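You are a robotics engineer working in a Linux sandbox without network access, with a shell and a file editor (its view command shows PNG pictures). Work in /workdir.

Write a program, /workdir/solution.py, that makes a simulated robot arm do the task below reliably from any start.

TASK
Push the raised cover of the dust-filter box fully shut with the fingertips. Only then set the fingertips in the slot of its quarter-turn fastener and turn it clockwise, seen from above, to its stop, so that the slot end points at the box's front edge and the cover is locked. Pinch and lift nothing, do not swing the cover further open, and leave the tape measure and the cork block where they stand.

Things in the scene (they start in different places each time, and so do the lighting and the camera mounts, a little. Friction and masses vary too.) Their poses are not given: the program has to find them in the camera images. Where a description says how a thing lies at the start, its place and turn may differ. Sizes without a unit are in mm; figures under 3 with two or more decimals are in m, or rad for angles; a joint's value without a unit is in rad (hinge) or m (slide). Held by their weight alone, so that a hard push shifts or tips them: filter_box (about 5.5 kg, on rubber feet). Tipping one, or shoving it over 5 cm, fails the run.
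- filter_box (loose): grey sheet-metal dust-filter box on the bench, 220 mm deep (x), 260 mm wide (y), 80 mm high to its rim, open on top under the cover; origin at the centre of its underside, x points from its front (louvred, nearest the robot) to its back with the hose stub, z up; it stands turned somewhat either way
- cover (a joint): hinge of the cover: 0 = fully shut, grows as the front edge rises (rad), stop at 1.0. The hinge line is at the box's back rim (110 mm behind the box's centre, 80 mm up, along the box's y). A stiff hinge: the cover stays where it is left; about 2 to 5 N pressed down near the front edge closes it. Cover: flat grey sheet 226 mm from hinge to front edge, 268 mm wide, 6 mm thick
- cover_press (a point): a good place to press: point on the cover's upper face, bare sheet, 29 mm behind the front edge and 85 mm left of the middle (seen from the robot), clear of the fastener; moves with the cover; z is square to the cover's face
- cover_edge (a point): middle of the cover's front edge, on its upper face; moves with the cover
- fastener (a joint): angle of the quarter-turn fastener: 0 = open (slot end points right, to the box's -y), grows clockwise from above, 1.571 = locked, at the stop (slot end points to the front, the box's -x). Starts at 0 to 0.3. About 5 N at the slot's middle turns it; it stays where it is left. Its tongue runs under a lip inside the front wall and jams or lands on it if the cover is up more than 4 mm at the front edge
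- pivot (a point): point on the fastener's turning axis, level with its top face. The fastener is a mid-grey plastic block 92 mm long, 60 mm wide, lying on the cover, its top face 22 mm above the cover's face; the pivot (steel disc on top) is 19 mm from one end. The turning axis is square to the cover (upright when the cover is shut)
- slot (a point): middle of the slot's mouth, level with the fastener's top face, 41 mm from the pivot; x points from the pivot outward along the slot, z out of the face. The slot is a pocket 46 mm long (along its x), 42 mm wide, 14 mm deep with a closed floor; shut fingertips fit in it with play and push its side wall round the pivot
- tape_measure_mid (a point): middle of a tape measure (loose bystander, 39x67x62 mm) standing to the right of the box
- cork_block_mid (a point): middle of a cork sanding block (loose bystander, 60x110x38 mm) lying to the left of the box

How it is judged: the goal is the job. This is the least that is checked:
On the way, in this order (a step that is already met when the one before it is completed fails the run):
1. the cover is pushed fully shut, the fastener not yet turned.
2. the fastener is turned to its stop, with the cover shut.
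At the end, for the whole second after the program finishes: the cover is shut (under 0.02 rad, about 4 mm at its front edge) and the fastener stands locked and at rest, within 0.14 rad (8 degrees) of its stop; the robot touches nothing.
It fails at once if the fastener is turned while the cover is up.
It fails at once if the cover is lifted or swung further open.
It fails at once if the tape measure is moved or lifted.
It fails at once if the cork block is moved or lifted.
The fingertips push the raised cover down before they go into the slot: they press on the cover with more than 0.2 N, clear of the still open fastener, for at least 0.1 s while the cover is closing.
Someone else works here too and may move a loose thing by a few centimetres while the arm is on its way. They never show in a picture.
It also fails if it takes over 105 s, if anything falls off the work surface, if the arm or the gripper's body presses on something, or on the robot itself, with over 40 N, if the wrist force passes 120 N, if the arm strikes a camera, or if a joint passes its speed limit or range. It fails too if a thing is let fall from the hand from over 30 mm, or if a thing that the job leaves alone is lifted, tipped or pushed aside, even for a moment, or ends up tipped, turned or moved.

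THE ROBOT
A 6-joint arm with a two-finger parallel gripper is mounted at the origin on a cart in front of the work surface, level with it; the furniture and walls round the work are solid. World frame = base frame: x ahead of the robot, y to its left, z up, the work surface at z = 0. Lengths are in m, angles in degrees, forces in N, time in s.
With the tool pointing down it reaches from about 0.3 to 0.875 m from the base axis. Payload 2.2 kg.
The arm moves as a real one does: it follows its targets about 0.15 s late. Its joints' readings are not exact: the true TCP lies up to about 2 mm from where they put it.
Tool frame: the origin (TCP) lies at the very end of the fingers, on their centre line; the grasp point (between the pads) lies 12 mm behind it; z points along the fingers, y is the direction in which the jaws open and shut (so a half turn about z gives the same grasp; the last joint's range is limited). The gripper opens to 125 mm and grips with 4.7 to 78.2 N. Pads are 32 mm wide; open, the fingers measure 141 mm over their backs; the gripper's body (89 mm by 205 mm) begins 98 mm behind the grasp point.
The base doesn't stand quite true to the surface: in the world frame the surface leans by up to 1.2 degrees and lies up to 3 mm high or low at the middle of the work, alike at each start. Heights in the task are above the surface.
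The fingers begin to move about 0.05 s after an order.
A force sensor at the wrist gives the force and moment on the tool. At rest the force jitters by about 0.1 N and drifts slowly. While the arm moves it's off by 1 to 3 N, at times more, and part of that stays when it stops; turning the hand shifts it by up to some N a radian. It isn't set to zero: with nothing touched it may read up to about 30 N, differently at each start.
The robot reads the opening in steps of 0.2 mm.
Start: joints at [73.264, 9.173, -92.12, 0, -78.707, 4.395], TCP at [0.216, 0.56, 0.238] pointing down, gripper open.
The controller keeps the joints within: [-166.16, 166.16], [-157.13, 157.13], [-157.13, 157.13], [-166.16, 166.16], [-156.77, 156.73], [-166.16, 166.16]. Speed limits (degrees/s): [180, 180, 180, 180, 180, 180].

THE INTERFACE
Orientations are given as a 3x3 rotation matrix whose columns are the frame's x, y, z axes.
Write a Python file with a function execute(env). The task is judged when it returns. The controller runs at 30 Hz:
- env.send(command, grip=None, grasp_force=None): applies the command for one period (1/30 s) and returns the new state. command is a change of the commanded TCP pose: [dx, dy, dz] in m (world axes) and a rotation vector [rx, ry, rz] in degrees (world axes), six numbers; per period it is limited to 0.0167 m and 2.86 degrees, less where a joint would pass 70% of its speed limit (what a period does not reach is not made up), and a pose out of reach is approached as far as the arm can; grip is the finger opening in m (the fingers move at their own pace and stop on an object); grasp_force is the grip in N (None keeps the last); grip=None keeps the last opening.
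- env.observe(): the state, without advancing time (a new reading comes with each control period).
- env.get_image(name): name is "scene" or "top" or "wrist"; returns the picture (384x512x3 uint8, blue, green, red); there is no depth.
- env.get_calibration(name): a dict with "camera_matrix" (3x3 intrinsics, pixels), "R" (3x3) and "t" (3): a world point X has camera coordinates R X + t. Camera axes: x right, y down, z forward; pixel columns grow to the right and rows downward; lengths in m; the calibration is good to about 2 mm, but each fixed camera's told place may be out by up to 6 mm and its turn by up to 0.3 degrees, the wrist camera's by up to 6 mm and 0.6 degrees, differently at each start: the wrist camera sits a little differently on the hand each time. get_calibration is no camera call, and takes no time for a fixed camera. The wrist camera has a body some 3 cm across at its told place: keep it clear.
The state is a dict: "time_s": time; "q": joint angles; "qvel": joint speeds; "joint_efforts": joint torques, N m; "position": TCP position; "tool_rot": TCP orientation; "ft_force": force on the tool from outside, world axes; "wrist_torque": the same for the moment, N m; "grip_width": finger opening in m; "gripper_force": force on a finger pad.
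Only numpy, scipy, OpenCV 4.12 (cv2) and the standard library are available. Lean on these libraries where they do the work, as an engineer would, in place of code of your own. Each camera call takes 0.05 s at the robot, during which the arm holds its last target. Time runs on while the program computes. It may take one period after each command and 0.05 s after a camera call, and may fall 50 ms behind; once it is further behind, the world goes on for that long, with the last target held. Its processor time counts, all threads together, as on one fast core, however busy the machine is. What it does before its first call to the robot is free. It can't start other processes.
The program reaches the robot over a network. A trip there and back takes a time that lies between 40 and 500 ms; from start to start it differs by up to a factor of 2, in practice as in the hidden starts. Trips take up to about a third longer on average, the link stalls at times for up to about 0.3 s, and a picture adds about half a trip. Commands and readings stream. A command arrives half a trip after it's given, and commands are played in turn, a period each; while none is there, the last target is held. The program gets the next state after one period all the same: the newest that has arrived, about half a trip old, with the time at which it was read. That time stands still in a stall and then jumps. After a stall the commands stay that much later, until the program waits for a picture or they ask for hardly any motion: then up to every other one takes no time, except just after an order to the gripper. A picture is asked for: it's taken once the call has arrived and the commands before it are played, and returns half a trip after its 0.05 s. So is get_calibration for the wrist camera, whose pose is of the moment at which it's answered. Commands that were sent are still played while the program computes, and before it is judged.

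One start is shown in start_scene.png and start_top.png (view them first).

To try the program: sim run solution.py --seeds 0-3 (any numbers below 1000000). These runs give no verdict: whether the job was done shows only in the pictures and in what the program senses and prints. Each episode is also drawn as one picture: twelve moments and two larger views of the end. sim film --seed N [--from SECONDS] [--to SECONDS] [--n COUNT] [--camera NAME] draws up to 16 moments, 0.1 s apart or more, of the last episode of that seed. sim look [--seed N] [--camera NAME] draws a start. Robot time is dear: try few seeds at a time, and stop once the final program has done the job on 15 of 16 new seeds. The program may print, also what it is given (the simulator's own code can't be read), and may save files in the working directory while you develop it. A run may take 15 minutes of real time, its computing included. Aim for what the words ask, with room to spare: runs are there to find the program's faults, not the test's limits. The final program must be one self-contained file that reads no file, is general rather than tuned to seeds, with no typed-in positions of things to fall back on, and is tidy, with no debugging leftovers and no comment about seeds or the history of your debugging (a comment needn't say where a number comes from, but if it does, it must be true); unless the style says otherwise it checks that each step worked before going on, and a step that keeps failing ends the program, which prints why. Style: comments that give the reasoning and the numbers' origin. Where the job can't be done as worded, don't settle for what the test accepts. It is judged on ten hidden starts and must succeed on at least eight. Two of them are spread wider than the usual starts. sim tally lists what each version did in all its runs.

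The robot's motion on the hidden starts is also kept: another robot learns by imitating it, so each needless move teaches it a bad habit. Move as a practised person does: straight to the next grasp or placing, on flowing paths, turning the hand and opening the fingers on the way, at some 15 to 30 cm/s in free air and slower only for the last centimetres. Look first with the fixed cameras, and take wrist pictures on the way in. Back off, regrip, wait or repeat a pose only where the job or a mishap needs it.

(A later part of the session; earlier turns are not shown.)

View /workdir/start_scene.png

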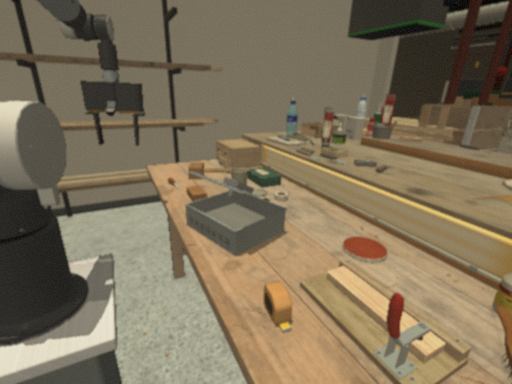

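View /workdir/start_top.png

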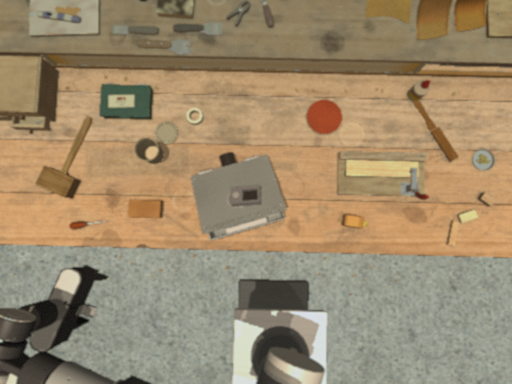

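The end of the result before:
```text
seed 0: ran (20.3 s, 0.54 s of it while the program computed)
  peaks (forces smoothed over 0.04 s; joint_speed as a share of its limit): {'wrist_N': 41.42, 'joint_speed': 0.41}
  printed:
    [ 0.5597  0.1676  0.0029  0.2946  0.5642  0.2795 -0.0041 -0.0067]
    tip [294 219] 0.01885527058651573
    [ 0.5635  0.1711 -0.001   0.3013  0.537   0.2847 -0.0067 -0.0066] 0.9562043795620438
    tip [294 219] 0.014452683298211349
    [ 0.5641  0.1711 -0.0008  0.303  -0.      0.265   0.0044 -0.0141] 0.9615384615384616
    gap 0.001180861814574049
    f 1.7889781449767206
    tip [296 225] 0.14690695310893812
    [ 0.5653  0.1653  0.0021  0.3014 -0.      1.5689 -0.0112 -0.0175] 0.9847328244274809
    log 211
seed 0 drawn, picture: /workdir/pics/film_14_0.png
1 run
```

```bash
cd /workdir; cat > dev/plot.py <<'E'
import pickle,sys,numpy as np,cv2
np.set_printoptions(precision=1,suppress=True,linewidth=170)
log,pics=pickle.load(open('data/run_%s.pkl'%sys.argv[1],'rb'))
W=[p for p in pics if p[0]=='im' and p[1]=='wrist']
k=W[0][4]; o=W[0][3]['position']-log[k-1][0][:3]; z=W[0][3]['ft_force']
st=int(sys.argv[2]) if len(sys.argv)>2 else 3
for i,(c,s) in enumerate(log):
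    for p in W:
        if p[4]==i: print('PIC',round(p[3]['time_s'],2),p[3]['position']*1000,p[3]['ft_force']-z)
    if i>=k and i%st==0: print(i,'%.2f'%s['time_s'],(c[:3]+o)*1000,'%.0f'%c[5],s['position']*1000,s['ft_force']-z,'%.0f'%s['q'][5])
cv2.imwrite('pics/z.png',np.hstack([p[2] for p in W]))
E
python3 dev/plot.py 211
```

View /workdir/pics/z.png

View /workdir/pics/film_14_0.png

```text
PIC 4.98 [493.2 231.4 274.9] [0. 0. 0.]
66 5.08 [493.2 231.4 273.4] -68 [493.4 231.3 274.8] [-0.1 -0.2  0. ] 29
69 5.23 [493.  231.  266.8] -68 [493.5 231.1 274.8] [-0.1 -0.3  0.3] 29
72 5.33 [492.7 230.4 254.2] -68 [493.5 231.1 274.7] [-0.2 -0.2  0.2] 29
75 5.47 [492.4 229.7 235.9] -68 [493.6 231.  274.7] [-0.2 -0.1  0.2] 29
78 5.56 [492.2 229.2 217.4] -68 [493.6 231.  274.7] [-0.1 -0.2  0.2] 29
81 5.62 [492.1 229.1 204.3] -68 [493.6 231.  274.7] [-0.3 -0.1  0.2] 29
84 5.72 [492.1 229.  196. ] -68 [494.3 231.4 274.6] [-0.  -0.7  0.7] 29
87 5.87 [491.2 228.8 188.3] -68 [495.2 231.6 268.2] [ 0.3 -0.9  1.6] 29
90 5.94 [487.7 227.6 181.3] -68 [494.5 230.8 258.8] [ 0.9 -0.1  1.7] 29
93 5.98 [484.4 226.5 174.2] -68 [494.1 230.4 252.3] [0.8 0.2 1.8] 29
96 6.08 [481.4 225.5 167. ] -68 [492.9 229.5 234. ] [ 0.2  0.8 -0.3] 29
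99 6.26 [478.6 224.6 159.7] -68 [492.7 229.  214.4] [-0.6 -0.6  1.6] 29
102 6.33 [476.  223.8 152.3] -68 [493.3 229.4 208.3] [-0.6 -0.6  1.7] 29
105 6.39 [473.7 223.  144.8] -68 [492.5 228.9 201.4] [-0.3 -0.5 -0.3] 29
108 6.49 [471.6 222.3 137.2] -68 [492.3 228.7 193. ] [-0.3  0.2 -0.8] 29
111 6.62 [469.7 221.6 129.6] -68 [489.4 227.2 183.3] [-0.4  0.4  2.3] 29
114 6.74 [468.2 221.1 121.9] -68 [485.3 225.5 174.4] [-0.7 -0.1  1.7] 29
117 6.84 [466.9 220.6 114.1] -68 [482.3 224.6 167.4] [-0.1 -0.9  2.1] 29
120 6.93 [465.8 220.2 106.3] -68 [479.7 223.9 160.9] [-0.4 -0.7  2.2] 29
123 7.03 [465.  219.9  98.4] -68 [477.1 223.3 153.6] [ 0.3 -1.7  1.5] 29
126 7.09 [464.6 219.8  93.3] -68 [475.7 222.9 149.5] [-0.6 -0.5  1.6] 29
129 7.14 [464.6 219.7  91.7] -68 [474.7 222.6 146.1] [-0.5 -0.5  2.5] 29
132 7.24 [464.6 219.7  90.9] -68 [472.7 222.1 138.7] [-0.1 -0.4  0.7] 29
135 7.46 [464.6 219.7  90.1] -68 [468.7 220.7 121.4] [-0.5 -0.   1.2] 29
138 7.47 [464.6 219.7  89.3] -68 [468.5 220.7 120.1] [-0.6 -0.4  1.1] 29
141 7.58 [464.6 219.7  88.5] -68 [467.2 220.2 112.3] [ 0.1 -0.5  0.3] 29
144 7.74 [464.6 219.7  87.7] -68 [465.7 219.6  99.3] [-0.1 -0.4  0.5] 29
147 7.84 [464.6 219.7  86.9] -68 [465.2 219.4  94. ] [ 0.6 -0.1  0.4] 29
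150 7.86 [464.6 219.7  86.1] -68 [465.2 219.4  93.5] [ 0.7 -0.2  0.7] 29
153 7.93 [464.6 219.7  85.3] -68 [465.1 219.4  92.2] [0.3 0.  0.8] 29
156 8.03 [464.6 219.7  84.5] -68 [465.1 219.4  91.2] [-0.2 -0.9  0.7] 29
159 8.28 [464.6 219.7  83.7] -68 [465.1 219.3  89.1] [-0.1 -0.6  0.8] 29
162 8.38 [464.6 219.7  82.9] -68 [465.1 219.3  88.2] [-0.3 -1.   0.8] 29
165 8.43 [464.6 219.7  82.1] -68 [465.  219.3  87.8] [-0.6 -0.9  1. ] 29
168 8.47 [464.6 219.7  81.3] -68 [465.  219.3  87.4] [-0.5 -0.8  1.2] 29
171 8.57 [464.6 219.7  80.5] -68 [465.  219.3  86.5] [-0.2 -0.8  0.7] 29
174 8.77 [464.6 219.7  79.7] -68 [465.  219.3  85.7] [-2.  -1.1  6.5] 29
177 8.86 [464.6 219.7  78.9] -68 [465.  219.3  85.6] [-3.4 -1.4 10.6] 29
PIC 9.74 [465.1 219.4  85.2] [-12.8  -4.   39.6]
180 9.81 [464.6 219.7  80.5] -68 [465.1 219.4  85.2] [-12.6  -4.1  39.6] 29
183 9.91 [464.9 219.3  86.7] -68 [465.1 219.4  85.2] [-12.6  -4.1  39.5] 29
186 10.04 [466.8 216.6  98.8] -68 [465.1 219.4  85.2] [-12.7  -4.1  39.7] 29
189 10.14 [472.3 208.7 114. ] -68 [465.1 219.4  85.2] [-12.7  -4.   39.6] 29
192 10.22 [480.9 196.4 126.5] -68 [465.1 219.4  85.2] [-12.6  -3.9  39.7] 29
195 10.32 [491.  181.9 135.1] -67 [465.1 219.4  85.2] [-12.7  -3.9  39.7] 29
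198 10.45 [501.9 166.4 140. ] -67 [465.  219.3  85.4] [-6.9 -2.4 23.3] 29
201 10.54 [513.1 150.3 141.4] -67 [464.4 219.   86.5] [ 1.   1.1 -1.7] 29
204 10.56 [524.2 134.4 138.6] -67 [463.8 218.4  87.3] [-0.6  0.3 -1.9] 29
207 10.66 [532.6 122.4 130.7] -67 [466.3 214.1  99.4] [ 0.  -1.2  0.6] 29
210 10.87 [535.7 118.1 121.2] -67 [480.8 197.2 124.3] [-1.7 -0.7  0.2] 26
213 10.96 [535.9 117.8 115.7] -67 [490.3 184.7 132.7] [ 1.4  0.2 -0.1] 24
216 11.06 [535.9 117.8 111.8] -67 [501.3 169.6 139.2] [0.8 0.7 1.3] 22
219 11.12 [536.  117.8 107.9] -67 [508.7 159.  141.1] [-1.  -0.6  1.1] 21
222 11.22 [536.  117.8 103.9] -67 [519.6 142.9 140.6] [0.5 0.5 1.1] 18
225 11.37 [536.1 117.9 100.1] -67 [531.5 124.1 131.7] [ 0.6 -1.8  0.6] 16
228 11.47 [536.1 117.9  98.8] -67 [534.4 118.6 122.5] [-0.3 -1.2 -2.1] 15
231 11.56 [536.1 117.9  98.8] -67 [536.5 118.1 117.8] [-0.1 -0.4  0.4] 15
234 11.66 [536.1 117.9  98.8] -67 [536.8 118.2 113.4] [ 0.1 -0.4  0.8] 15
237 11.74 [536.1 117.9  98.8] -67 [536.6 118.2 110.2] [ 0.2 -1.   0.3] 15
240 11.84 [536.1 117.9  98.8] -67 [536.8 118.2 106.4] [-0.3 -0.5  0.4] 15
243 11.95 [536.1 117.9  98.8] -67 [536.5 118.1 102. ] [ 0.9 -0.3 -0.4] 15
246 12.05 [536.1 117.9  98.8] -67 [536.1 117.7  99.2] [-0.3 -0.  -0.6] 15
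249 12.15 [534.8 117.8  98.7] -68 [536.5 117.7  98.8] [ 0.2 -0.1  0.1] 15
252 12.25 [529.4 118.1  98.7] -73 [536.6 117.6  98.8] [0.  0.2 0.2] 15
255 12.28 [523.6 119.1  98.6] -79 [536.7 117.6  98.8] [-0.1 -0.  -0. ] 15
258 12.38 [518.  120.7  98.5] -84 [536.7 117.6  98.8] [-0.1  0.3  0.3] 15
261 12.55 [513.1 123.   98.5] -91 [536.7 117.6  98.8] [-0.1  0.1  0.4] 15
264 12.66 [508.7 125.8  98.4] -98 [536.6 117.5  98.6] [0.3 0.1 0.5] 15
267 12.76 [504.7 129.   98.4] -105 [535.1 117.   97.7] [ 0.3 -0.   0.4] 16
270 12.84 [501.1 132.7  98.3] -111 [531.5 116.2  97.2] [-0.6 -0.8  0.3] 20
273 12.94 [497.9 136.8  98.3] -118 [528.4 116.1  97.6] [ 3.8 -3.5 -2.5] 25
276 13.05 [495.2 141.3  98.3] -125 [522.4 117.5  97.5] [ 3.4 -4.4 -2.6] 31
279 13.15 [493.1 146.   98.3] -131 [517.1 119.3  97.5] [ 4.  -5.8 -3.2] 38
282 13.27 [492.  149.2  98.3] -136 [511.4 122.1  97.3] [ 1.4 -5.6 -3.2] 46
285 13.37 [491.8 149.8  98.3] -137 [506.8 125.   97.2] [ 1.9 -7.5 -3.4] 53
288 13.46 [491.7 150.3  98.3] -137 [503.  128.1  97.1] [ 0.7 -8.2 -1. ] 60
291 13.56 [491.5 150.9  98.3] -138 [499.2 131.9  97. ] [-0.9 -9.6 -2.1] 67
294 13.61 [491.4 151.5  98.3] -139 [497.6 134.   97. ] [-1.3 -9.9 -2.3] 71
297 13.66 [491.2 152.1  98.3] -140 [496.  136.1  96.9] [ -1.9 -10.8  -1.3] 75
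300 13.76 [491.1 152.7  98.3] -140 [493.5 140.6  96.9] [ -3.  -11.2  -0.6] 82
303 13.93 [491.  153.3  98.3] -141 [491.4 145.2  96.8] [ -4.5 -11.4  -0.4] 88
306 14.07 [490.9 153.9  98.3] -142 [491.  146.5  96.8] [ -4.1 -10.9  -0.5] 90
309 14.17 [490.8 154.5  98.3] -143 [490.8 147.8  96.9] [ -4.2 -11.1  -1.2] 91
312 14.26 [490.7 155.1  98.3] -144 [490.7 149.1  96.9] [ -4.1 -11.6  -2.4] 92
315 14.36 [490.6 155.7  98.3] -144 [490.5 150.3  96.9] [ -4.1 -11.6  -2.7] 93
318 14.44 [490.5 156.3  98.3] -145 [490.3 151.1  96.9] [ -4.  -11.4  -3.3] 94
321 14.54 [490.4 156.9  98.3] -146 [490.5 152.   97.3] [ -4.3 -11.8  -2.5] 94
324 14.61 [490.4 157.5  98.3] -147 [490.8 152.7  97.6] [ -4.5 -11.8  -2.2] 95
327 14.71 [490.3 158.1  98.3] -147 [490.8 153.4  97.8] [ -4.6 -11.6  -2.5] 96
330 14.82 [490.3 158.7  98.3] -148 [490.9 154.1  98. ] [ -4.9 -11.5  -2.3] 97
333 14.92 [490.2 159.3  98.3] -149 [490.9 154.7  98.2] [ -4.8 -12.2  -3.1] 97
336 14.96 [490.2 159.9  98.3] -150 [490.8 154.7  98.2] [ -5.  -12.8  -2.8] 98
339 15.06 [490.2 160.5  98.3] -151 [490.6 154.7  98.2] [ -5.  -14.6  -2.7] 99
342 15.23 [490.2 161.1  98.3] -151 [490.3 154.6  98.2] [ -5.2 -17.7  -2.8] 100
345 15.33 [490.2 161.7  98.3] -152 [490.1 154.5  98.2] [ -6.2 -18.9  -2.1] 101
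348 15.47 [490.2 162.3  98.3] -153 [489.9 154.5  98.1] [ -6.5 -20.8  -1.1] 102
351 15.54 [490.2 162.9  98.3] -154 [489.8 154.4  98.2] [ -6.8 -21.9  -0.8] 103
354 15.64 [490.2 163.1  98.3] -154 [489.6 154.4  98.2] [ -6.3 -23.1  -0.4] 103
357 15.76 [490.2 163.1  98.3] -154 [489.4 154.3  98.1] [ -6.4 -24.1  -0. ] 104
360 15.86 [490.2 163.1  98.3] -154 [489.2 154.3  98.2] [ -7.1 -25.2   0.1] 105
363 15.96 [490.2 163.1  98.3] -154 [489.  154.2  98.1] [ -7.4 -26.3   0.6] 106
366 16.06 [490.2 163.1  98.3] -154 [488.8 154.2  98.1] [ -7.3 -28.    1.2] 107
369 16.14 [490.2 163.1  98.3] -154 [488.6 154.1  98.2] [ -7.7 -28.6   1.5] 108
372 16.24 [490.2 163.1  98.3] -154 [488.5 154.1  98.2] [ -8.1 -29.7   2. ] 108
375 16.36 [490.2 163.1  98.3] -154 [488.4 154.1  98.2] [ -8.2 -29.9   2.1] 108
378 16.40 [490.2 163.1  98.3] -154 [488.4 154.1  98.1] [ -8.6 -30.    2.1] 108
381 16.56 [490.2 163.1  98.3] -154 [488.4 154.1  98.2] [ -8.4 -29.9   2.1] 108
384 16.66 [490.4 161.7  98.3] -153 [488.4 154.   98.2] [ -8.3 -29.9   2.1] 108
387 16.76 [491.1 157.4  98.3] -149 [488.4 154.   98.2] [ -8.4 -29.7   2.2] 108
390 16.86 [491.8 152.8  98.3] -145 [488.4 154.   98.1] [ -8.3 -29.8   2.1] 108
393 16.93 [492.3 149.4  98.3] -142 [488.4 154.1  98.2] [ -8.3 -29.8   2.2] 108
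396 17.03 [492.4 148.7 100.7] -141 [488.4 154.1  98.1] [ -8.3 -29.8   2.2] 108
399 17.12 [492.4 148.7 106.4] -141 [488.4 154.1  98.2] [ -8.3 -29.9   2.1] 108
402 17.23 [492.4 148.7 118.8] -141 [488.5 154.1  98.2] [ -7.7 -29.8   1.5] 108
405 17.35 [492.4 148.7 136.8] -141 [489.3 154.3  98.2] [ -7.7 -21.9  -0.2] 105
408 17.47 [492.4 148.7 156.3] -141 [490.6 154.5  98.3] [ -7.3 -13.7  -2.1] 101
411 17.57 [492.4 148.7 172.6] -141 [495.  155.5  99.9] [-3.4 -5.3 -0.8] 98
414 17.63 [492.4 148.7 183.1] -141 [495.6 154.2 100.2] [-3.7 -7.3 -0.3] 96
417 17.73 [492.4 148.7 187.1] -141 [495.4 152.7 101.4] [-3.7 -7.2 -0.3] 95
420 17.82 [492.4 148.7 188.3] -141 [492.9 150.9 104.5] [-3.5 -8.  -1. ] 95
```

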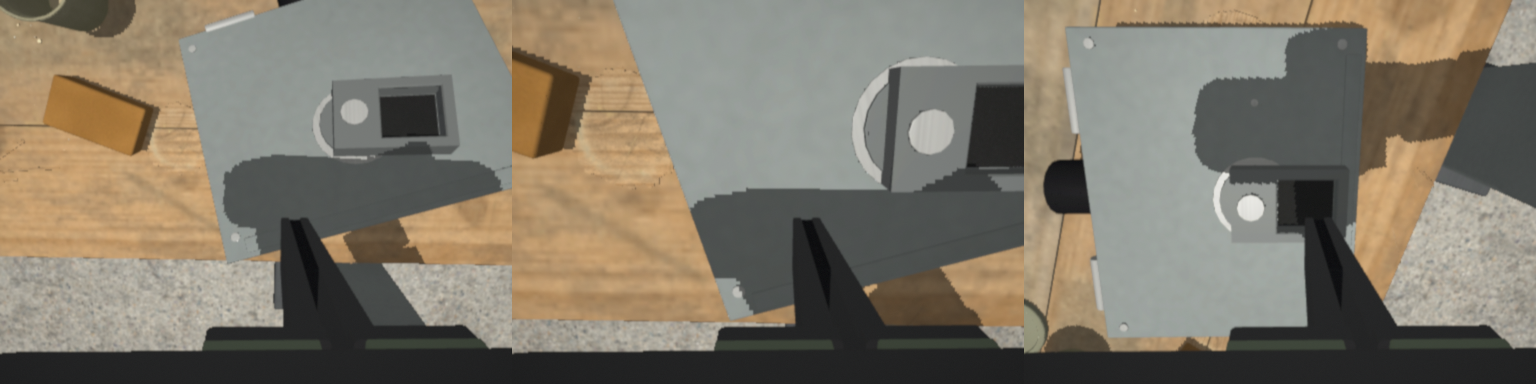

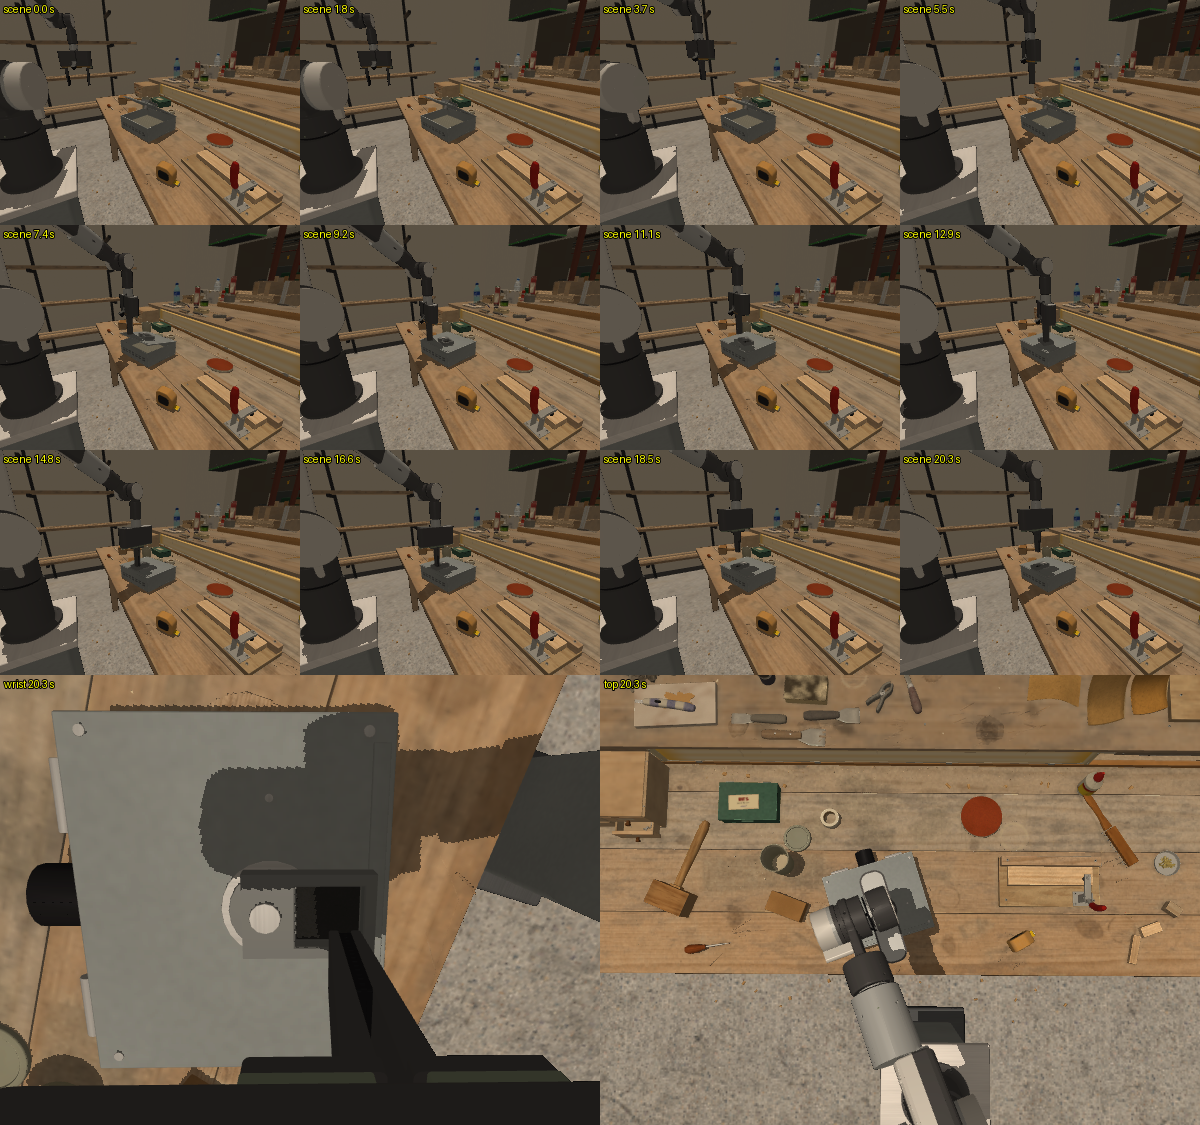

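```bash
cd /workdir; cat > solution.py <<'E'
"""Shut the cover of the dust-filter box, then lock its quarter-turn fastener.

1. The fixed cameras find the box, by fitting a model of it to the picture edges.
2. The hand goes above the cover, shutting its fingers on the way. A wrist
   picture finds the box again, since someone may have moved it meanwhile.
3. The fingertips follow the cover's arc down until they feel the rim. A wrist
   picture taken while they press places the slot relative to the fingertips.
4. They hop into the slot and turn with it until they feel the stop.
5. They lift out, and a last picture confirms the lock.

Units are m, rad, N and s. Sizes are from the task description unless marked "measured".
"""
import itertools

import cv2
import numpy as np
from scipy.interpolate import BPoly
from scipy.optimize import least_squares
from scipy.spatial.transform import Rotation


class Failure(Exception):
    """A step did not work; the message says why."""


# ------------------------------------------------------------------- the box

RIM_Z = 0.080
HINGE = np.array([0.110, 0.0, RIM_Z])   # middle of the hinge line, in the box's frame
COVER_T = 0.006
BLOCK_H = 0.022
SLOT_R, SLOT_HALF_L, SLOT_HALF_W, SLOT_DEPTH = 0.041, 0.023, 0.021, 0.014
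LOCKED = np.pi / 2
# Measured in wrist pictures: the pivot is on the cover's centre line, and the
# steel disc sits a little off the pivot and proud of the fastener's top face.
PIVOT_FROM_HINGE = 0.140
DISC_CENTRE, DISC_R = np.array([-0.003, 0.0, 0.002]), 0.011

# Each part as a cuboid (low corner, high corner) in its own frame.
SOLIDS = {
    "body": np.array([[-0.110, -0.130, 0.004], [0.110, 0.130, RIM_Z]]),   # 4 mm allowed for the feet
    "cover": np.array([[-0.226, -0.134, 0], [0, 0.134, COVER_T]]),
    "fastener": np.array([[-0.019, -0.030, -BLOCK_H], [0.073, 0.030, 0]]),
}

# The state of the box is one vector: its place and heading, its two joints,
# and the slight lean of the bench in the robot's frame.
X, Y, Z, YAW, COVER, TURN, LEAN_X, LEAN_Y = range(8)
AXES = np.eye(3)


def rot(axis, angle):
    return Rotation.from_rotvec(angle * AXES[axis]).as_matrix()


def altered(box, index, value):
    box = box.copy()
    box[index] = value
    return box


def frames(box):
    """World pose (rotation, origin) of each part.

    The cover's origin is the middle of the hinge line. The fastener's is the
    pivot point, with x along the slot.
    """
    r_body = Rotation.from_rotvec([box[LEAN_X], box[LEAN_Y], 0]).as_matrix() @ rot(2, box[YAW])
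    r_cover = r_body @ rot(1, box[COVER])
    hinge = box[:3] + r_body @ HINGE
    pivot = hinge + r_cover @ [-PIVOT_FROM_HINGE, 0, COVER_T + BLOCK_H]
    return {"body": (r_body, box[:3]), "cover": (r_cover, hinge),
            "fastener": (r_cover @ rot(2, -np.pi / 2 - box[TURN]), pivot)}


def to_world(frame, points):
    return np.asarray(points) @ frame[0].T + frame[1]


def to_local(frame, points):
    return (np.asarray(points) - frame[1]) @ frame[0]


# ---------------------------------------------------------------- perception

# Share of the model's edge points that must lie on an edge in the picture. True
# fits measure about 0.8 with the fixed cameras and 0.9 with the wrist camera.
MIN_SUPPORT = 0.65


class View:
    """One picture, with its camera's pose and the maps that the search and the fit read."""

    def __init__(self, image, camera_matrix, rotation, centre):
        self.K, self.R, self.centre = np.array(camera_matrix), np.array(rotation), np.array(centre)
        # In logarithms a shadow only adds a constant, so an edge is as strong in
        # the hand's shadow as in the light. The 8 keeps down the noise in black parts.
        self.log = np.log(cv2.GaussianBlur(image.astype(np.float32), (0, 0), 0.7) + 8)
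        self.light = self.log.mean(axis=2)
        # Red over blue tells the wooden bench from the grey box.
        self.warmth = cv2.GaussianBlur(self.log[..., 2] - self.log[..., 0], (0, 0), 1.0)
        # 0 along the picture's border and where the hand hides the scene.
        self.free = np.zeros(image.shape[:2], np.float32)
        self.free[3:-3, 3:-3] = 1

    def project(self, points):
        p = (points - self.centre) @ (self.K @ self.R).T
        return p[..., :2] / np.maximum(p[..., 2:], 1e-3)

    def shows(self, pixels):
        return sample(self.free, pixels) > 0.99


def sample(channel, pixels):
    """Interpolate a map at an (n, m, 2) array of pixels; 0 outside the picture."""
    return cv2.remap(channel, pixels.astype(np.float32), None, cv2.INTER_LINEAR)


def rectangle_pairs(low, high, z, gap, count):
    """Points `gap` inside and `gap` outside a level rectangle, `count` to a side."""
    inner, outer = [], []
    for axis, sign in itertools.product((0, 1), (-1, 1)):
        p = np.full((count, 3), z)
        p[:, axis] = (high if sign > 0 else low)[axis]
        p[:, 1 - axis] = np.linspace(low[1 - axis], high[1 - axis], 2 * count + 1)[1::2]
        inner.append(p - sign * gap * AXES[axis])
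        outer.append(p + sign * gap * AXES[axis])
    return np.vstack(inner), np.vstack(outer)


def search(view, box, reach, step, yaws, covers, turns):
    """Grid search within `reach` of `box` for a grey cover on wood, with a dark slot on it."""
    shifts = np.array([(dx, dy, 0) for dx in np.arange(-reach[0], reach[0] + 1e-6, step)
                       for dy in np.arange(-reach[1], reach[1] + 1e-6, step)])
    outline = rectangle_pairs(*SOLIDS["cover"], COVER_T, step, 6)
    slot = rectangle_pairs((SLOT_R - SLOT_HALF_L, -SLOT_HALF_W), (SLOT_R + SLOT_HALF_L, SLOT_HALF_W),
                           -0.003, 0.008, 2)
    best_score, best = -np.inf, None
    for angles in itertools.product(yaws, covers, turns):
        trial = altered(box, [YAW, COVER, TURN], angles)
        parts, score = frames(trial), 0
        # Each pair's contrast is capped, so that a few vivid pairs cannot outvote many plain ones.
        for part, pairs, channel, cap in (("cover", outline, view.warmth, 0.25),
                                          ("fastener", slot, view.light, 0.6)):
            inner, outer = (view.project(to_world(parts[part], p) + shifts[:, None]) for p in pairs)
            contrast = np.clip((sample(channel, outer) - sample(channel, inner)) / cap, -1, 1)
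            score = score + (contrast * view.shows(inner) * view.shows(outer)).sum(axis=1)
        if score.max() > best_score:
            best_score, best = score.max(), altered(trial, [X, Y, Z], trial[:3] + shifts[score.argmax()])
    return best


def model_edges(box, view):
    """Points on the edges of the box that this camera should see.

    Returns {part: (points, outward directions, tangents, polarities)}, in the part's
    frame. Polarity is +1 where the outer side is the lighter, -1 where it is the
    darker, and 0 where that depends on the background.
    """
    parts = frames(box)
    rows = {part: [] for part in parts}

    def add(part, a, b, outward, polarity, spacing):
        length = np.linalg.norm(b - a)
        points = np.linspace(a, b, 2 * max(3, int(length / spacing)) + 1)[1::2]
        rows[part] += [(*p, *outward, *(b - a) / length, polarity) for p in points]

    # Outlines: cuboid edges between a face turned to the camera and one turned away.
    for part, corners in SOLIDS.items():
        eye = to_local(parts[part], view.centre)
        facing = np.array([eye < corners[0], eye > corners[1]])
        for (i, j), (si, sj) in itertools.product(((0, 1), (0, 2), (1, 2)), np.ndindex(2, 2)):
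            if part == "fastener":
                # Its top edges instead, but for the pivot end, which merges with a round foot.
                wanted = (j, sj) == (2, 1) and (i, si) != (0, 0)
            else:
                wanted = facing[si, i] != facing[sj, j]
            if wanted:
                ends = corners.copy()
                ends[:, i], ends[:, j] = corners[si, i], corners[sj, j]
                add(part, *ends, (2 * si - 1) * AXES[i] + (2 * sj - 1) * AXES[j], 0, 0.009)

    # The slot's dark floor ends at the foot of a wall that the camera sees, and at
    # the top of a wall that it looks over. The corners may be hidden, so they are left out.
    middle, half = SLOT_R * AXES[0], (SLOT_HALF_L, SLOT_HALF_W)
    eye = to_local(parts["fastener"], view.centre) - middle
    for i, sign in itertools.product((0, 1), (-1, 1)):
        wall_seen = sign * eye[i] < half[i]
        centre = middle + sign * half[i] * AXES[i] - wall_seen * SLOT_DEPTH * AXES[2]
        along = 0.65 * half[1 - i] * AXES[1 - i]
        add("fastener", centre - along, centre + along, sign * AXES[i], 1, 0.004)

    for angle in np.linspace(0, 2 * np.pi, 16, endpoint=False):
        outward, tangent, _ = rot(2, angle).T
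        rows["fastener"].append((*DISC_CENTRE + DISC_R * outward, *outward, *tangent, -1))

    edges = {}
    for part, table in rows.items():
        table = np.array(table).reshape(-1, 10)
        points = to_world(parts[part], table[:, :3])
        visible = view.shows(view.project(points)[None])[0]
        for other in SOLIDS.keys() - {part}:
            # Slab test of the line of sight. The other solid is grown by 2 mm, to
            # drop also the edges that run close beside it in the picture.
            p, eye = to_local(parts[other], points), to_local(parts[other], view.centre)
            t = ((SOLIDS[other] + [[-0.002], [0.002]])[:, None] - p) / (eye - p + 1e-12)
            visible &= np.maximum(t.min(axis=0).max(axis=1), 0) > t.max(axis=0).min(axis=1)
        edges[part] = np.split(table[visible], [3, 6, 9], axis=1)
    return edges


def match_edges(box, view, radius):
    """Look up to `radius` pixels across each model edge for an edge in the picture."""
    parts, edges = frames(box), model_edges(box, view)
    # Each point in the picture, and the same point 1 mm outward and 1 mm along its edge.
    at, outside, along = np.concatenate(
        [view.project(to_world(parts[part], [p, p + 0.001 * outward, p + 0.001 * tangent]))
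         for part, (p, outward, tangent, _) in edges.items()], axis=1)
    if len(at) < 20:
        raise Failure("too little of the box is in the picture")
    tangent = (along - at) / np.linalg.norm(along - at, axis=1, keepdims=True)
    normal = tangent[:, ::-1] * [1, -1]
    normal *= np.where((normal * (outside - at)).sum(axis=1, keepdims=True) < 0, -1, 1)
    polarity = np.vstack([e[3] for e in edges.values()])

    # Colour profiles across the edges in quarter pixels, and their change over two pixels.
    offsets = np.arange(-radius - 1, radius + 1.01, 0.25)
    line = at[:, None] + offsets[:, None] * normal[:, None]
    profile = np.mean([sample(view.log, line + k * tangent[:, None]) for k in (-1.5, 0, 1.5)], axis=0)
    change, offsets, line = profile[:, 8:] - profile[:, :-8], offsets[4:-4], line[:, 4:-4]
    light, warmth = change.mean(axis=2), change[..., 2] - change[..., 0]
    # Colour counts for more than brightness, since the edges of shadows have little of it.
    strength = np.where(polarity == 0, np.hypot(light, 2 * warmth), polarity * light) * view.shows(line)
    peak = (strength >= np.roll(strength, 1, axis=1)) & (strength > np.roll(strength, -1, axis=1))
    peak[:, [0, -1]] = False
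    merit = peak * np.clip(strength, 0, None) * np.exp(-(offsets / radius) ** 2)
    shift = offsets[merit.argmax(axis=1)]
    found = merit.max(axis=1) > 0.04     # a step of under 4% may be noise or texture
    return {"points": {part: e[0] for part, e in edges.items()}, "normal": normal, "found": found,
            "target": at + shift[:, None] * normal, "support": np.mean(found & (np.abs(shift) < 1.3))}


def fit(views, prior, sigma, radii, slack=0.0):
    """Fit the box's state, thought to be within `sigma` of `prior`, to the edges in the views.

    The edges are matched anew for each of the shrinking `radii`. `slack` is the
    calibration error, in pixels, by which each picture may slide as a whole.
    Returns the state and its support.
    """
    mean = np.r_[prior, np.zeros(2 * len(views))]
    scale = np.r_[sigma, np.full(2 * len(views), slack)]
    principal_points = [view.K[:2, 2].copy() for view in views]

    def apply(u):
        state = mean + u * scale
        for view, told, slide in zip(views, principal_points, state[8:].reshape(-1, 2)):
            view.K[:2, 2] = told + slide
        return state[:8]

    def residuals(u, matches, softness):
        parts, errors = frames(apply(u)), []
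        for view, m in zip(views, matches):
            at = view.project(np.vstack([to_world(parts[part], p) for part, p in m["points"].items()]))
            errors.append(((at - m["target"]) * m["normal"]).sum(axis=1)[m["found"]])
        e = np.concatenate(errors)
        # A Cauchy loss against wrong matches, on the edges alone, so that the prior stays quadratic.
        return np.r_[np.sign(e) * softness * np.sqrt(np.log1p((e / softness) ** 2)), u]

    u = np.zeros(len(mean))
    for radius in radii:
        matches = [match_edges(apply(u), view, radius) for view in views]
        u = least_squares(residuals, u, args=(matches, radius / 4), method="lm", x_scale="jac", ftol=1e-2).x
    box = apply(u)
    support = np.mean([match_edges(box, view, 3)["support"] for view in views])
    apply(np.zeros_like(u))
    return box, support


def locate_from_afar(env):
    """Find the box with the top camera; the scene camera, from the side, adds the cover's angle."""
    views = []
    for name in ("top", "scene"):
        cal = env.get_calibration(name)
        views.append(View(env.get_image(name), cal["camera_matrix"], cal["R"],
                          -np.transpose(cal["R"]) @ cal["t"]))
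    # First coarsely over the arm's whole reach (0.3 to 0.9 m ahead), then finely round the best place.
    box = altered(np.zeros(8), X, 0.6)
    box = search(views[0], box, (0.3, 0.45), 0.02, np.radians(range(-60, 61, 20)), [0.4], [0.15])
    box = search(views[0], box, (0.03, 0.03), 0.006, np.radians(range(-72, 73, 4)), [0.3, 0.6], [0.15])
    # The fit pulls the cover in by only some 0.1 rad, so it is started all over the hinge's range.
    # The cameras' told poses may be out by 6 mm and 0.3 degrees: 2 pixels or so.
    sigma = [0.05, 0.05, 0.003, 0.2, 0.3, 0.15, 0.007, 0.007]
    box, support = max((fit(views, altered(box, COVER, angle), sigma, (5, 3), slack=2.0)
                        for angle in np.arange(0.1, 0.95, 0.1)), key=lambda result: result[1])
    if support < MIN_SUPPORT:
        raise Failure("the fixed cameras do not show the box")
    return box


def locate_from_hand(view, box, covers, turns, cover_sigma):
    """Find the box again in a wrist picture, up to 7 cm and 16 degrees from where it was."""
    yaws = box[YAW] + np.radians(range(-16, 17, 4))
    box = search(view, box, (0.072, 0.072), 0.006, yaws, covers, turns)
    sigma = [0.05, 0.05, 0.004, 0.2, cover_sigma, 0.1, 0.01, 0.01]
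    box, support = fit([view], box, sigma, (12, 8, 5, 3, 3))
    if support < MIN_SUPPORT:
        raise Failure("the wrist camera does not show the box as expected")
    return box


TIP_HALF = 0.016    # half the pads' width, along the tool's x
# Measured in wrist pictures, in pixels from the middle of the shut fingertips' near
# edge: the outline of the tips, and an outline round the whole hand with a margin.
TIP_OUTLINE = np.array([(-13, 0), (13, 0), (32, 30), (-14, 30)])
HAND_OUTLINE = np.array([(-19, -6), (18, -6), (92, 92), (300, 92), (300, 250), (-350, 250),
                         (-350, 112), (-105, 112), (-100, 92), (-22, 92)])


class WristCamera:
    """The wrist camera, with its mounting corrected by where it sees the shut fingertips.

    Its told pose may be out by 6 mm and 0.6 degrees, more than the play in the slot.
    """

    def __init__(self, env):
        # Asked once, with the arm at rest, and kept in the tool frame: each call costs a trip.
        cal, state = env.get_calibration("wrist"), env.observe()
        self.env, self.K = env, np.array(cal["camera_matrix"])
        self.R = cal["R"] @ state["tool_rot"]
        self.centre = to_local((state["tool_rot"], state["position"]), -np.transpose(cal["R"]) @ cal["t"])
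        self.tip_pixel, self.tip_misfit = None, np.inf

    def look(self):
        """Take a picture. Returns the view, the arm's state and the line of sight to the fingertips."""
        image, state = self.env.get_image("wrist"), self.env.observe()
        hand = state["tool_rot"], state["position"]
        view = View(image, self.K, self.R @ hand[0].T, to_world(hand, self.centre))
        tip = to_world(hand, [TIP_HALF, 0, 0])
        self.find_tip(view.light, *np.rint(view.project(tip)).astype(int))
        # The tips' edge is half a pixel above their first dark row.
        sight = view.R.T @ np.linalg.solve(self.K, [self.tip_pixel[0], self.tip_pixel[1] - 0.5, 1])
        sight /= np.linalg.norm(sight)
        view.centre = tip - sight * np.linalg.norm(tip - view.centre)
        cv2.fillPoly(view.free, [HAND_OUTLINE + self.tip_pixel], 0)
        return view, state, sight

    def find_tip(self, light, u, v):
        """Match the tips' outline near their told place (u, v) in the picture."""
        # Dark is what is hardly lighter than the fingers' own shank; the cover
        # in the hand's shadow measures about 0.7 above that.
        shank = np.median(light[v + 70:v + 90, u + 8:u + 32])
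        dark = np.clip((shank + 0.55 - light) / 0.4, 0, 1).astype(np.float32)
        template = cv2.fillPoly(np.zeros((38, 64), np.float32), [TIP_OUTLINE + (22, 8)], 1)
        reach = 24      # the mounting error comes to 15 pixels at most
        window = dark[v - 8 - reach:v + 30 + reach, u - 22 - reach:u + 42 + reach]
        misfit, _, corner, _ = cv2.minMaxLoc(cv2.matchTemplate(window, template, cv2.TM_SQDIFF))
        # The camera is fixed to the hand, so the cleanest match so far holds for
        # every picture, also for one with the dark slot behind the tips.
        if misfit < self.tip_misfit:
            self.tip_pixel, self.tip_misfit = np.array([u, v]) + corner - reach, misfit


# -------------------------------------------------------------------- motion

# A pose is (x, y, z, heading of the tool's x): the fingers point down throughout.
UP = np.array([0, 0, 1.0, 0])
PERIOD = 1 / 30
ACCELERATION = 0.6
YAW_RATE = 1.2          # 80% of the 2.86 degrees allowed per period
BUMP_FORCE = 25.0       # well above what cover or fastener need plus the sensor's error


def bezier(*poses):
    """Poses along a Bezier curve, without its starting pose."""
    return BPoly(np.array(poses)[:, None], [0, 1])(np.linspace(0, 1, 80)[1:])


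class Arm:
    """Streams poses to the arm. What it reports back lags the commands by up to some 0.7 s."""

    def __init__(self, env):
        self.env, self.state = env, env.observe()
        tool_x = self.state["tool_rot"][:, 0]
        self.target = np.r_[self.state["position"], np.arctan2(tool_x[1], tool_x[0])]

    def step(self, pose):
        change = pose - self.target
        self.state = self.env.send([*change[:3], 0, 0, np.degrees(change[3])], grip=0.0, grasp_force=40)
        self.target = np.array(pose)

    def follow(self, *legs, end_speed=0.0, guarded=False):
        """Run through the legs, each (poses, top speed), as one move.

        A guarded move is broken off if the hand bumps into something.
        """
        poses = np.vstack([self.target] + [leg for leg, _ in legs])
        speeds = np.concatenate([[0.0]] + [np.full(len(leg), speed) for leg, speed in legs])
        moves = np.diff(poses, axis=0)
        ds = np.linalg.norm(moves[:, :3], axis=1) + 1e-6
        speeds[1:] = np.minimum(speeds[1:], YAW_RATE * ds / (np.abs(moves[:, 3]) + 1e-9))
        speeds[-1] = end_speed
        # The speed at each pose from which every limit on the path can be kept: v^2 = v0^2 + 2 a s.
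        s = np.r_[0, np.cumsum(ds)]
        speeds = np.sqrt(np.min(speeds ** 2 + 2 * ACCELERATION * np.abs(s[:, None] - s), axis=1))
        t = np.r_[0, np.cumsum(2 * ds / (speeds[1:] + speeds[:-1]))]
        ticks = np.linspace(0, t[-1], int(np.ceil(t[-1] / PERIOD)) + 1)[1:]
        zero = self.env.observe()["ft_force"]
        for pose in np.transpose([np.interp(ticks, t, column) for column in poses.T]):
            self.step(pose)
            if guarded and np.linalg.norm(self.state["ft_force"] - zero) > BUMP_FORCE:
                raise Failure("the fingers met an unexpected resistance")

    def settle(self):
        """Let the arm make up its 0.15 s of lag, so that a picture and its pose belong together."""
        for _ in range(4):
            self.step(self.target)

    def press_to_stop(self, direction, lead, travel):
        """Push on along `direction`, at most `travel`, until something hard stops the fingers.

        The force is reported too late to limit it by reacting. Instead the target
        leads the reported position by no more than `lead`, and the arm's own spring
        bounds the force. The lead grows by 1 mm/s for poses in which the arm is softer.
        """
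        start, advance, seen = self.target, 0.0, []
        for tick in range(round(5 / PERIOD)):
            reached = (self.state["position"] - start[:3]) @ direction
            force = -self.state["ft_force"] @ direction
            seen.append((reached, force))
            # A stop is a rise of 6 N within 1 mm. That is twice the sensor's error in
            # motion, and depends neither on its zero nor on the friction of the joint pushed.
            if reached > -travel and force - min(f for x, f in seen if x > reached - 0.001) > 6:
                return
            if reached > travel:
                break
            room = max(reached, 0) + lead + 0.001 * tick * PERIOD - advance
            advance += np.clip(6 * room, 0, 0.02) * PERIOD
            self.step(start + advance * np.r_[direction, 0])
        raise Failure("the fingers found no stop")

    def lift(self, foot, height):
        """Ease off to the point `foot`, so as not to drag on anything, and rise from there."""
        foot = np.r_[foot, self.target[3]]
        self.follow((bezier(self.target, foot), 0.05), (bezier(foot, foot + height * UP), 0.25))
        self.settle()


# ------------------------------------------------------------------- the job

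TRIES = 3
# Near the suggested place, but 41 mm behind the front edge and 59 mm from the side: the
# tips keep 25 mm from both edges and from the fastener, and the camera sees the slot.
PRESS_POINT = np.array([-0.185, 0.075, COVER_T])
LOOK_HEIGHT = 0.07      # from here the camera sees the fastener and three edges of the cover
TURN_RADIUS = 0.044     # a little beyond the slot's middle, for leverage
DIP = 0.009             # how deep the tips go into the slot: 5 mm short of its floor
PLAY = SLOT_HALF_W - TIP_HALF       # to either side wall


def press_pose(box, angle):
    """The pose that touches the cover at this opening; on a slope the tips touch with their front edge.

    The hand already has the heading that the slot will need.
    """
    point = to_world(frames(altered(box, COVER, angle))["cover"], PRESS_POINT)
    return np.r_[point, box[YAW] - box[TURN]] + TIP_HALF * np.tan(angle) * UP


def slot_pose(box, turn, height, ahead=0.0):
    """The pose `height` above the slot's mouth and `ahead` of its centre line, clockwise."""
    point = to_world(frames(altered(box, TURN, turn))["fastener"], [TURN_RADIUS, -ahead, height])
    return np.r_[point, box[YAW] - turn]


def go_above_cover(arm, box):
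    """One sweep that comes down on its goal, and so stays above the cover's raised front edge."""
    goal = press_pose(box, box[COVER]) + LOOK_HEIGHT * UP
    arm.follow((bezier(arm.target, 0.3 * arm.target + 0.7 * goal + 0.05 * UP, goal), 0.28))
    arm.settle()


def push_cover_shut(arm, camera, box):
    """Push the cover down to the rim. Returns the box as measured from the pressing fingertips."""
    # The tips follow the arc of the point they touch, so they don't slide. The arc ends
    # 3 mm short of shut, about as well as the camera knows the height; the rest is felt.
    arc = np.array([press_pose(box, angle) for angle in np.linspace(max(box[COVER], 0.02), 0.016, 40)])
    above = arc[0] + 0.012 * UP
    arm.follow((bezier(arm.target, above + 0.025 * UP, above), 0.2), (arc, 0.09),
               end_speed=0.02, guarded=True)
    # Downward the arm measures about 6 N/mm, so this presses with some 20 N; closing takes 5 N at most.
    arm.press_to_stop(-AXES[2], lead=0.0035, travel=0.015)

    view, state, sight = camera.look()
    box = locate_from_hand(view, box, [0.0], [box[TURN]], cover_sigma=0.0)
    # Seeing the tips leaves the camera's place open along the line of sight to them.
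    # That they now touch the cover settles it.
    gap = to_local(frames(box)["cover"], state["position"])[2] - COVER_T
    box[:3] += sight * gap / sight[2]
    # Taken as shut, a cover that stopped short would make the bench look high or tilted. Bench,
    # arm and camera mount account for up to 8 mm of height, 8 mm of gap and 0.035 rad of lean.
    if abs(box[Z]) > 0.009 or abs(gap) > 0.010 or np.hypot(box[LEAN_X], box[LEAN_Y]) > 0.045:
        raise Failure("the fingers stopped, but not on a shut cover")
    return box


def enter_slot(arm, box):
    """Hop into the slot, and make sure that the tips are in it before they push sideways."""
    mouth, inside = slot_pose(box, box[TURN], 0.008), slot_pose(box, box[TURN], -DIP)
    # The hop leaves and lands upright. From the cover it clears the fastener by some 20 mm.
    takeoff = arm.target.copy()
    takeoff[2] = max(takeoff[2], mouth[2] + 0.035)
    arm.follow((bezier(arm.target, takeoff, mouth + 0.04 * UP, mouth), 0.2), (bezier(mouth, inside), 0.05))
    # Tips that have landed on the fastener's top face stay 9 mm high.
    for _ in range(round(1.2 / PERIOD)):
        miss = arm.state["position"] - inside[:3]
        if np.hypot(*miss[:2]) < PLAY and miss[2] < DIP / 2:
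            return
        arm.step(inside)
    raise Failure("the fingertips did not go into the slot")


def turn_to_stop(arm, box):
    """Turn the hand with the slot, so that the tips keep their play, and feel for the stop."""
    turns = np.linspace(box[TURN], LOCKED, 60)
    # The tips take up their play over the first sixth of the way.
    aheads = np.minimum(np.linspace(0, 6, 60), 1) * PLAY
    arc = np.array([slot_pose(box, turn, -DIP, ahead) for turn, ahead in zip(turns, aheads)])[1:]
    # The last joint ends at 166 degrees, and the base's swing takes a few of them. If it runs
    # out, the slot can turn on round the tips: their diagonal is 36 mm, its width 42 mm.
    arc[:, 3] = np.maximum(arc[:, 3], arm.target[3] - np.radians(155 - arm.state["q"][5]))
    arm.follow((arc, 0.06), end_speed=0.02, guarded=True)
    # Sideways the arm measures about 2.2 N/mm, so this pushes with some 15 N: three
    # times what turning takes, and too little to slide a 5.5 kg box on rubber feet.
    arm.press_to_stop(frames(box)["body"][0][:, 1], lead=0.007, travel=0.010)


def shut_cover(arm, camera, box):
    covers = [box[COVER]]
    for attempt in range(TRIES):
        try:
            view, state, _ = camera.look()
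            if state["grip_width"] > 0.003:
                raise Failure("the fingers are not shut")
            # At the start the arm hangs some 5 mm off its target, and after a move it measures
            # within 1 mm of it. So the target is taken afresh here, at rest in free air.
            arm.target[:3] = state["position"]
            box = locate_from_hand(view, box, covers, [box[TURN]], cover_sigma=0.05)
            return push_cover_shut(arm, camera, box)
        except Failure as failure:
            print(f"Shutting the cover, try {attempt + 1}: {failure}.")
            # Look again from above the cover's highest place; it may now stand anywhere below that.
            height = press_pose(box, box[COVER])[2] + LOOK_HEIGHT - arm.target[2]
            arm.lift(arm.target[:3], max(height, 0.03))
            covers = np.arange(0, box[COVER] + 0.15, 0.08)
    raise Failure("the cover could not be shut")


def lock_fastener(arm, camera, box):
    for attempt in range(TRIES):
        try:
            enter_slot(arm, box)
            turn_to_stop(arm, box)
            # Most of the play back from the wall: clear of it, and short of the one behind.
            foot = arm.state["position"] - 0.8 * PLAY * frames(box)["body"][0][:, 1]
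        except Failure as failure:
            print(f"Turning the fastener, try {attempt + 1}: {failure}.")
            foot = arm.state["position"]
        arm.lift(foot, LOOK_HEIGHT + DIP)
        box = locate_from_hand(camera.look()[0], box, [0.0], np.linspace(0, LOCKED, 9), cover_sigma=0.0)
        # Half the 0.14 rad allowed. The tongue only gets this far under a shut cover.
        if box[TURN] > LOCKED - 0.07:
            return box
        print(f"The fastener stands at only {np.degrees(box[TURN]):.0f} degrees.")
    raise Failure("the fastener could not be locked")


def execute(env):
    try:
        camera = WristCamera(env)
        box = locate_from_afar(env)
        arm = Arm(env)
        go_above_cover(arm, box)
        box = shut_cover(arm, camera, box)
        box = lock_fastener(arm, camera, box)
        print(f"The cover is shut and locked; the fastener stands at {np.degrees(box[TURN]):.0f} degrees.")
    except Failure as failure:
        print(f"Stopped: {failure}.")
E
cat > dev/trace.py <<'E'

np.set_printoptions(precision=4, suppress=True, linewidth=150)
_fit = fit
def fit(views, *a, **k):
    r = _fit(views, *a, **k)
    if len(views) == 1: print('  wrist', r[0], round(r[1], 2))
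    return r
def _w(name):
    f = globals()[name]
    def g(*a, **k):
        r = f(*a, **k); print('  ' + name, r); return r
    globals()[name] = g
_w('locate_from_afar'); _w('push_cover_shut')
_p = Arm.press_to_stop
def _pp(s, d, **k):
    st = s.target.copy(); t = s.state['time_s']; _p(s, d, **k)
    print('  stop at %.1f mm, target %.1f mm, %.2f s' % (1000*(s.state['position']-st[:3])@d, 1000*(s.target-st)[:3]@d, s.state['time_s']-t))
Arm.press_to_stop = _pp
_l = WristCamera.look
def _ll(s):
    r = _l(s); print('  tip', s.tip_pixel, round(s.tip_misfit), 'qvel %.1f' % np.abs(r[1]['qvel']).max(), 'q6 %.0f' % r[1]['q'][5]); return r
WristCamera.look = _ll
E
cat solution.py dev/trace.py dev/wrap.py > dev/try.py; sim run dev/try.py --seeds 1-3; sim run dev/try.py --seeds 7
```

```text
seed 1: ran (17.47 s, 0.68 s of it while the program computed)
  peaks (forces smoothed over 0.04 s; joint_speed as a share of its limit): {'wrist_N': 26.65, 'joint_speed': 0.41}
  printed:
      locate_from_afar [ 0.518   0.2046  0.0015  0.2226  0.4098  0.0848 -0.0111 -0.0157]
      tip [284 219] 87 qvel 0.2 q6 28
      wrist [ 0.5295  0.2039 -0.0027  0.2117  0.3876  0.1354 -0.0082 -0.0131] 0.91
      stop at 0.1 mm, target 4.3 mm, 0.91 s
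      tip [284 219] 87 qvel 0.1 q6 32
      wrist [ 0.528   0.2054 -0.0014  0.2207  0.      0.1163 -0.0044 -0.0132] 0.84
      push_cover_shut [ 0.5285  0.2055 -0.      0.2207  0.      0.1163 -0.0044 -0.0132]
      stop at 1.5 mm, target 9.3 mm, 1.26 s
      tip [284 219] 87 qvel 0.1 q6 106
      wrist [ 0.5262  0.202   0.0004  0.2208  0.      1.5631 -0.0114 -0.0163] 0.99
    The cover is shut and locked; the fastener stands at 90 degrees.
    log 85966
seed 2: ran (16.29 s, 0.68 s of it while the program computed)
  peaks (forces smoothed over 0.04 s; joint_speed as a share of its limit): {'wrist_N': 24.63, 'joint_speed': 0.41}
  printed:
      locate_from_afar [ 0.598   0.0321  0.0043 -0.2752  0.4751  0.1834 -0.0097 -0.0101]
      tip [294 222] 111 qvel 0.3 q6 43
      wrist [ 0.6046  0.0333 -0.0002 -0.2865  0.4721  0.2265 -0.0136 -0.0059] 0.98
      stop at -0.6 mm, target 3.9 mm, 0.63 s
      tip [294 221] 98 qvel 0.1 q6 47
      wrist [ 0.6034  0.0359 -0.0002 -0.279   0.      0.2087 -0.0105 -0.0154] 0.95
      push_cover_shut [ 0.6047  0.0356  0.0036 -0.279   0.      0.2087 -0.0105 -0.0154]
      stop at 0.9 mm, target 8.4 mm, 1.05 s
      tip [294 221] 98 qvel 0.7 q6 117
      wrist [ 0.6008  0.0339  0.001  -0.2782  0.      1.574  -0.015  -0.0138] 0.94
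    The cover is shut and locked; the fastener stands at 90 degrees.
    log 59837
seed 3: ran (18.08 s, 0.65 s of it while the program computed)
  peaks (forces smoothed over 0.04 s; joint_speed as a share of its limit): {'wrist_N': 22.86, 'joint_speed': 0.41}
  printed:
      locate_from_afar [ 0.5754  0.0379  0.0016  0.2582  0.3313  0.0921 -0.008  -0.0108]
      tip [292 214] 55 qvel 0.3 q6 7
      wrist [ 0.5816  0.0394  0.0013  0.2488  0.327   0.1298 -0.0053 -0.0101] 0.83
      stop at 1.8 mm, target 5.6 mm, 1.09 s
      tip [292 214] 27 qvel 0.1 q6 9
      wrist [ 0.5799  0.041   0.0029  0.256   0.      0.1255 -0.003  -0.0089] 0.84
      push_cover_shut [ 0.5797  0.0409  0.0023  0.256   0.      0.1255 -0.003  -0.0089]
      stop at 1.3 mm, target 8.9 mm, 1.12 s
      tip [292 214] 27 qvel 0.1 q6 83
      wrist [ 0.579   0.0384  0.0053  0.253   0.      1.5704 -0.0082 -0.0164] 0.87
    The cover is shut and locked; the fastener stands at 90 degrees.
    log 64766
seed 1 drawn, picture: /workdir/pics/film_17_1.png
seed 2 drawn, picture: /workdir/pics/film_17_2.png
seed 3 drawn, picture: /workdir/pics/film_17_3.png
3 run
seed 7: ran (15.98 s, 0.68 s of it while the program computed)
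  peaks (forces smoothed over 0.04 s; joint_speed as a share of its limit): {'wrist_N': 18.91, 'joint_speed': 0.41}
  printed:
      locate_from_afar [ 0.6181  0.0322  0.0009 -0.7113  0.4011  0.2278 -0.0108 -0.0057]
      tip [289 215] 60 qvel 0.3 q6 70
      wrist [ 0.6228  0.033   0.0034 -0.7217  0.3866  0.2705 -0.0089 -0.0104] 0.98
      stop at 2.6 mm, target 6.4 mm, 0.92 s
      tip [289 215] 53 qvel 0.2 q6 74
      wrist [ 0.621   0.0335  0.003  -0.7095  0.      0.2501 -0.0061 -0.0153] 0.86
      push_cover_shut [ 0.6211  0.0334  0.0035 -0.7095  0.      0.2501 -0.0061 -0.0153]
      stop at 1.6 mm, target 9.9 mm, 1.49 s
      tip [289 215] 53 qvel 0.7 q6 144
      wrist [ 0.618   0.033   0.0051 -0.7106  0.      1.5671 -0.0088 -0.0158] 0.97
    The cover is shut and locked; the fastener stands at 90 degrees.
    log 19873
seed 7 drawn, picture: /workdir/pics/film_18_7.png
1 run
```

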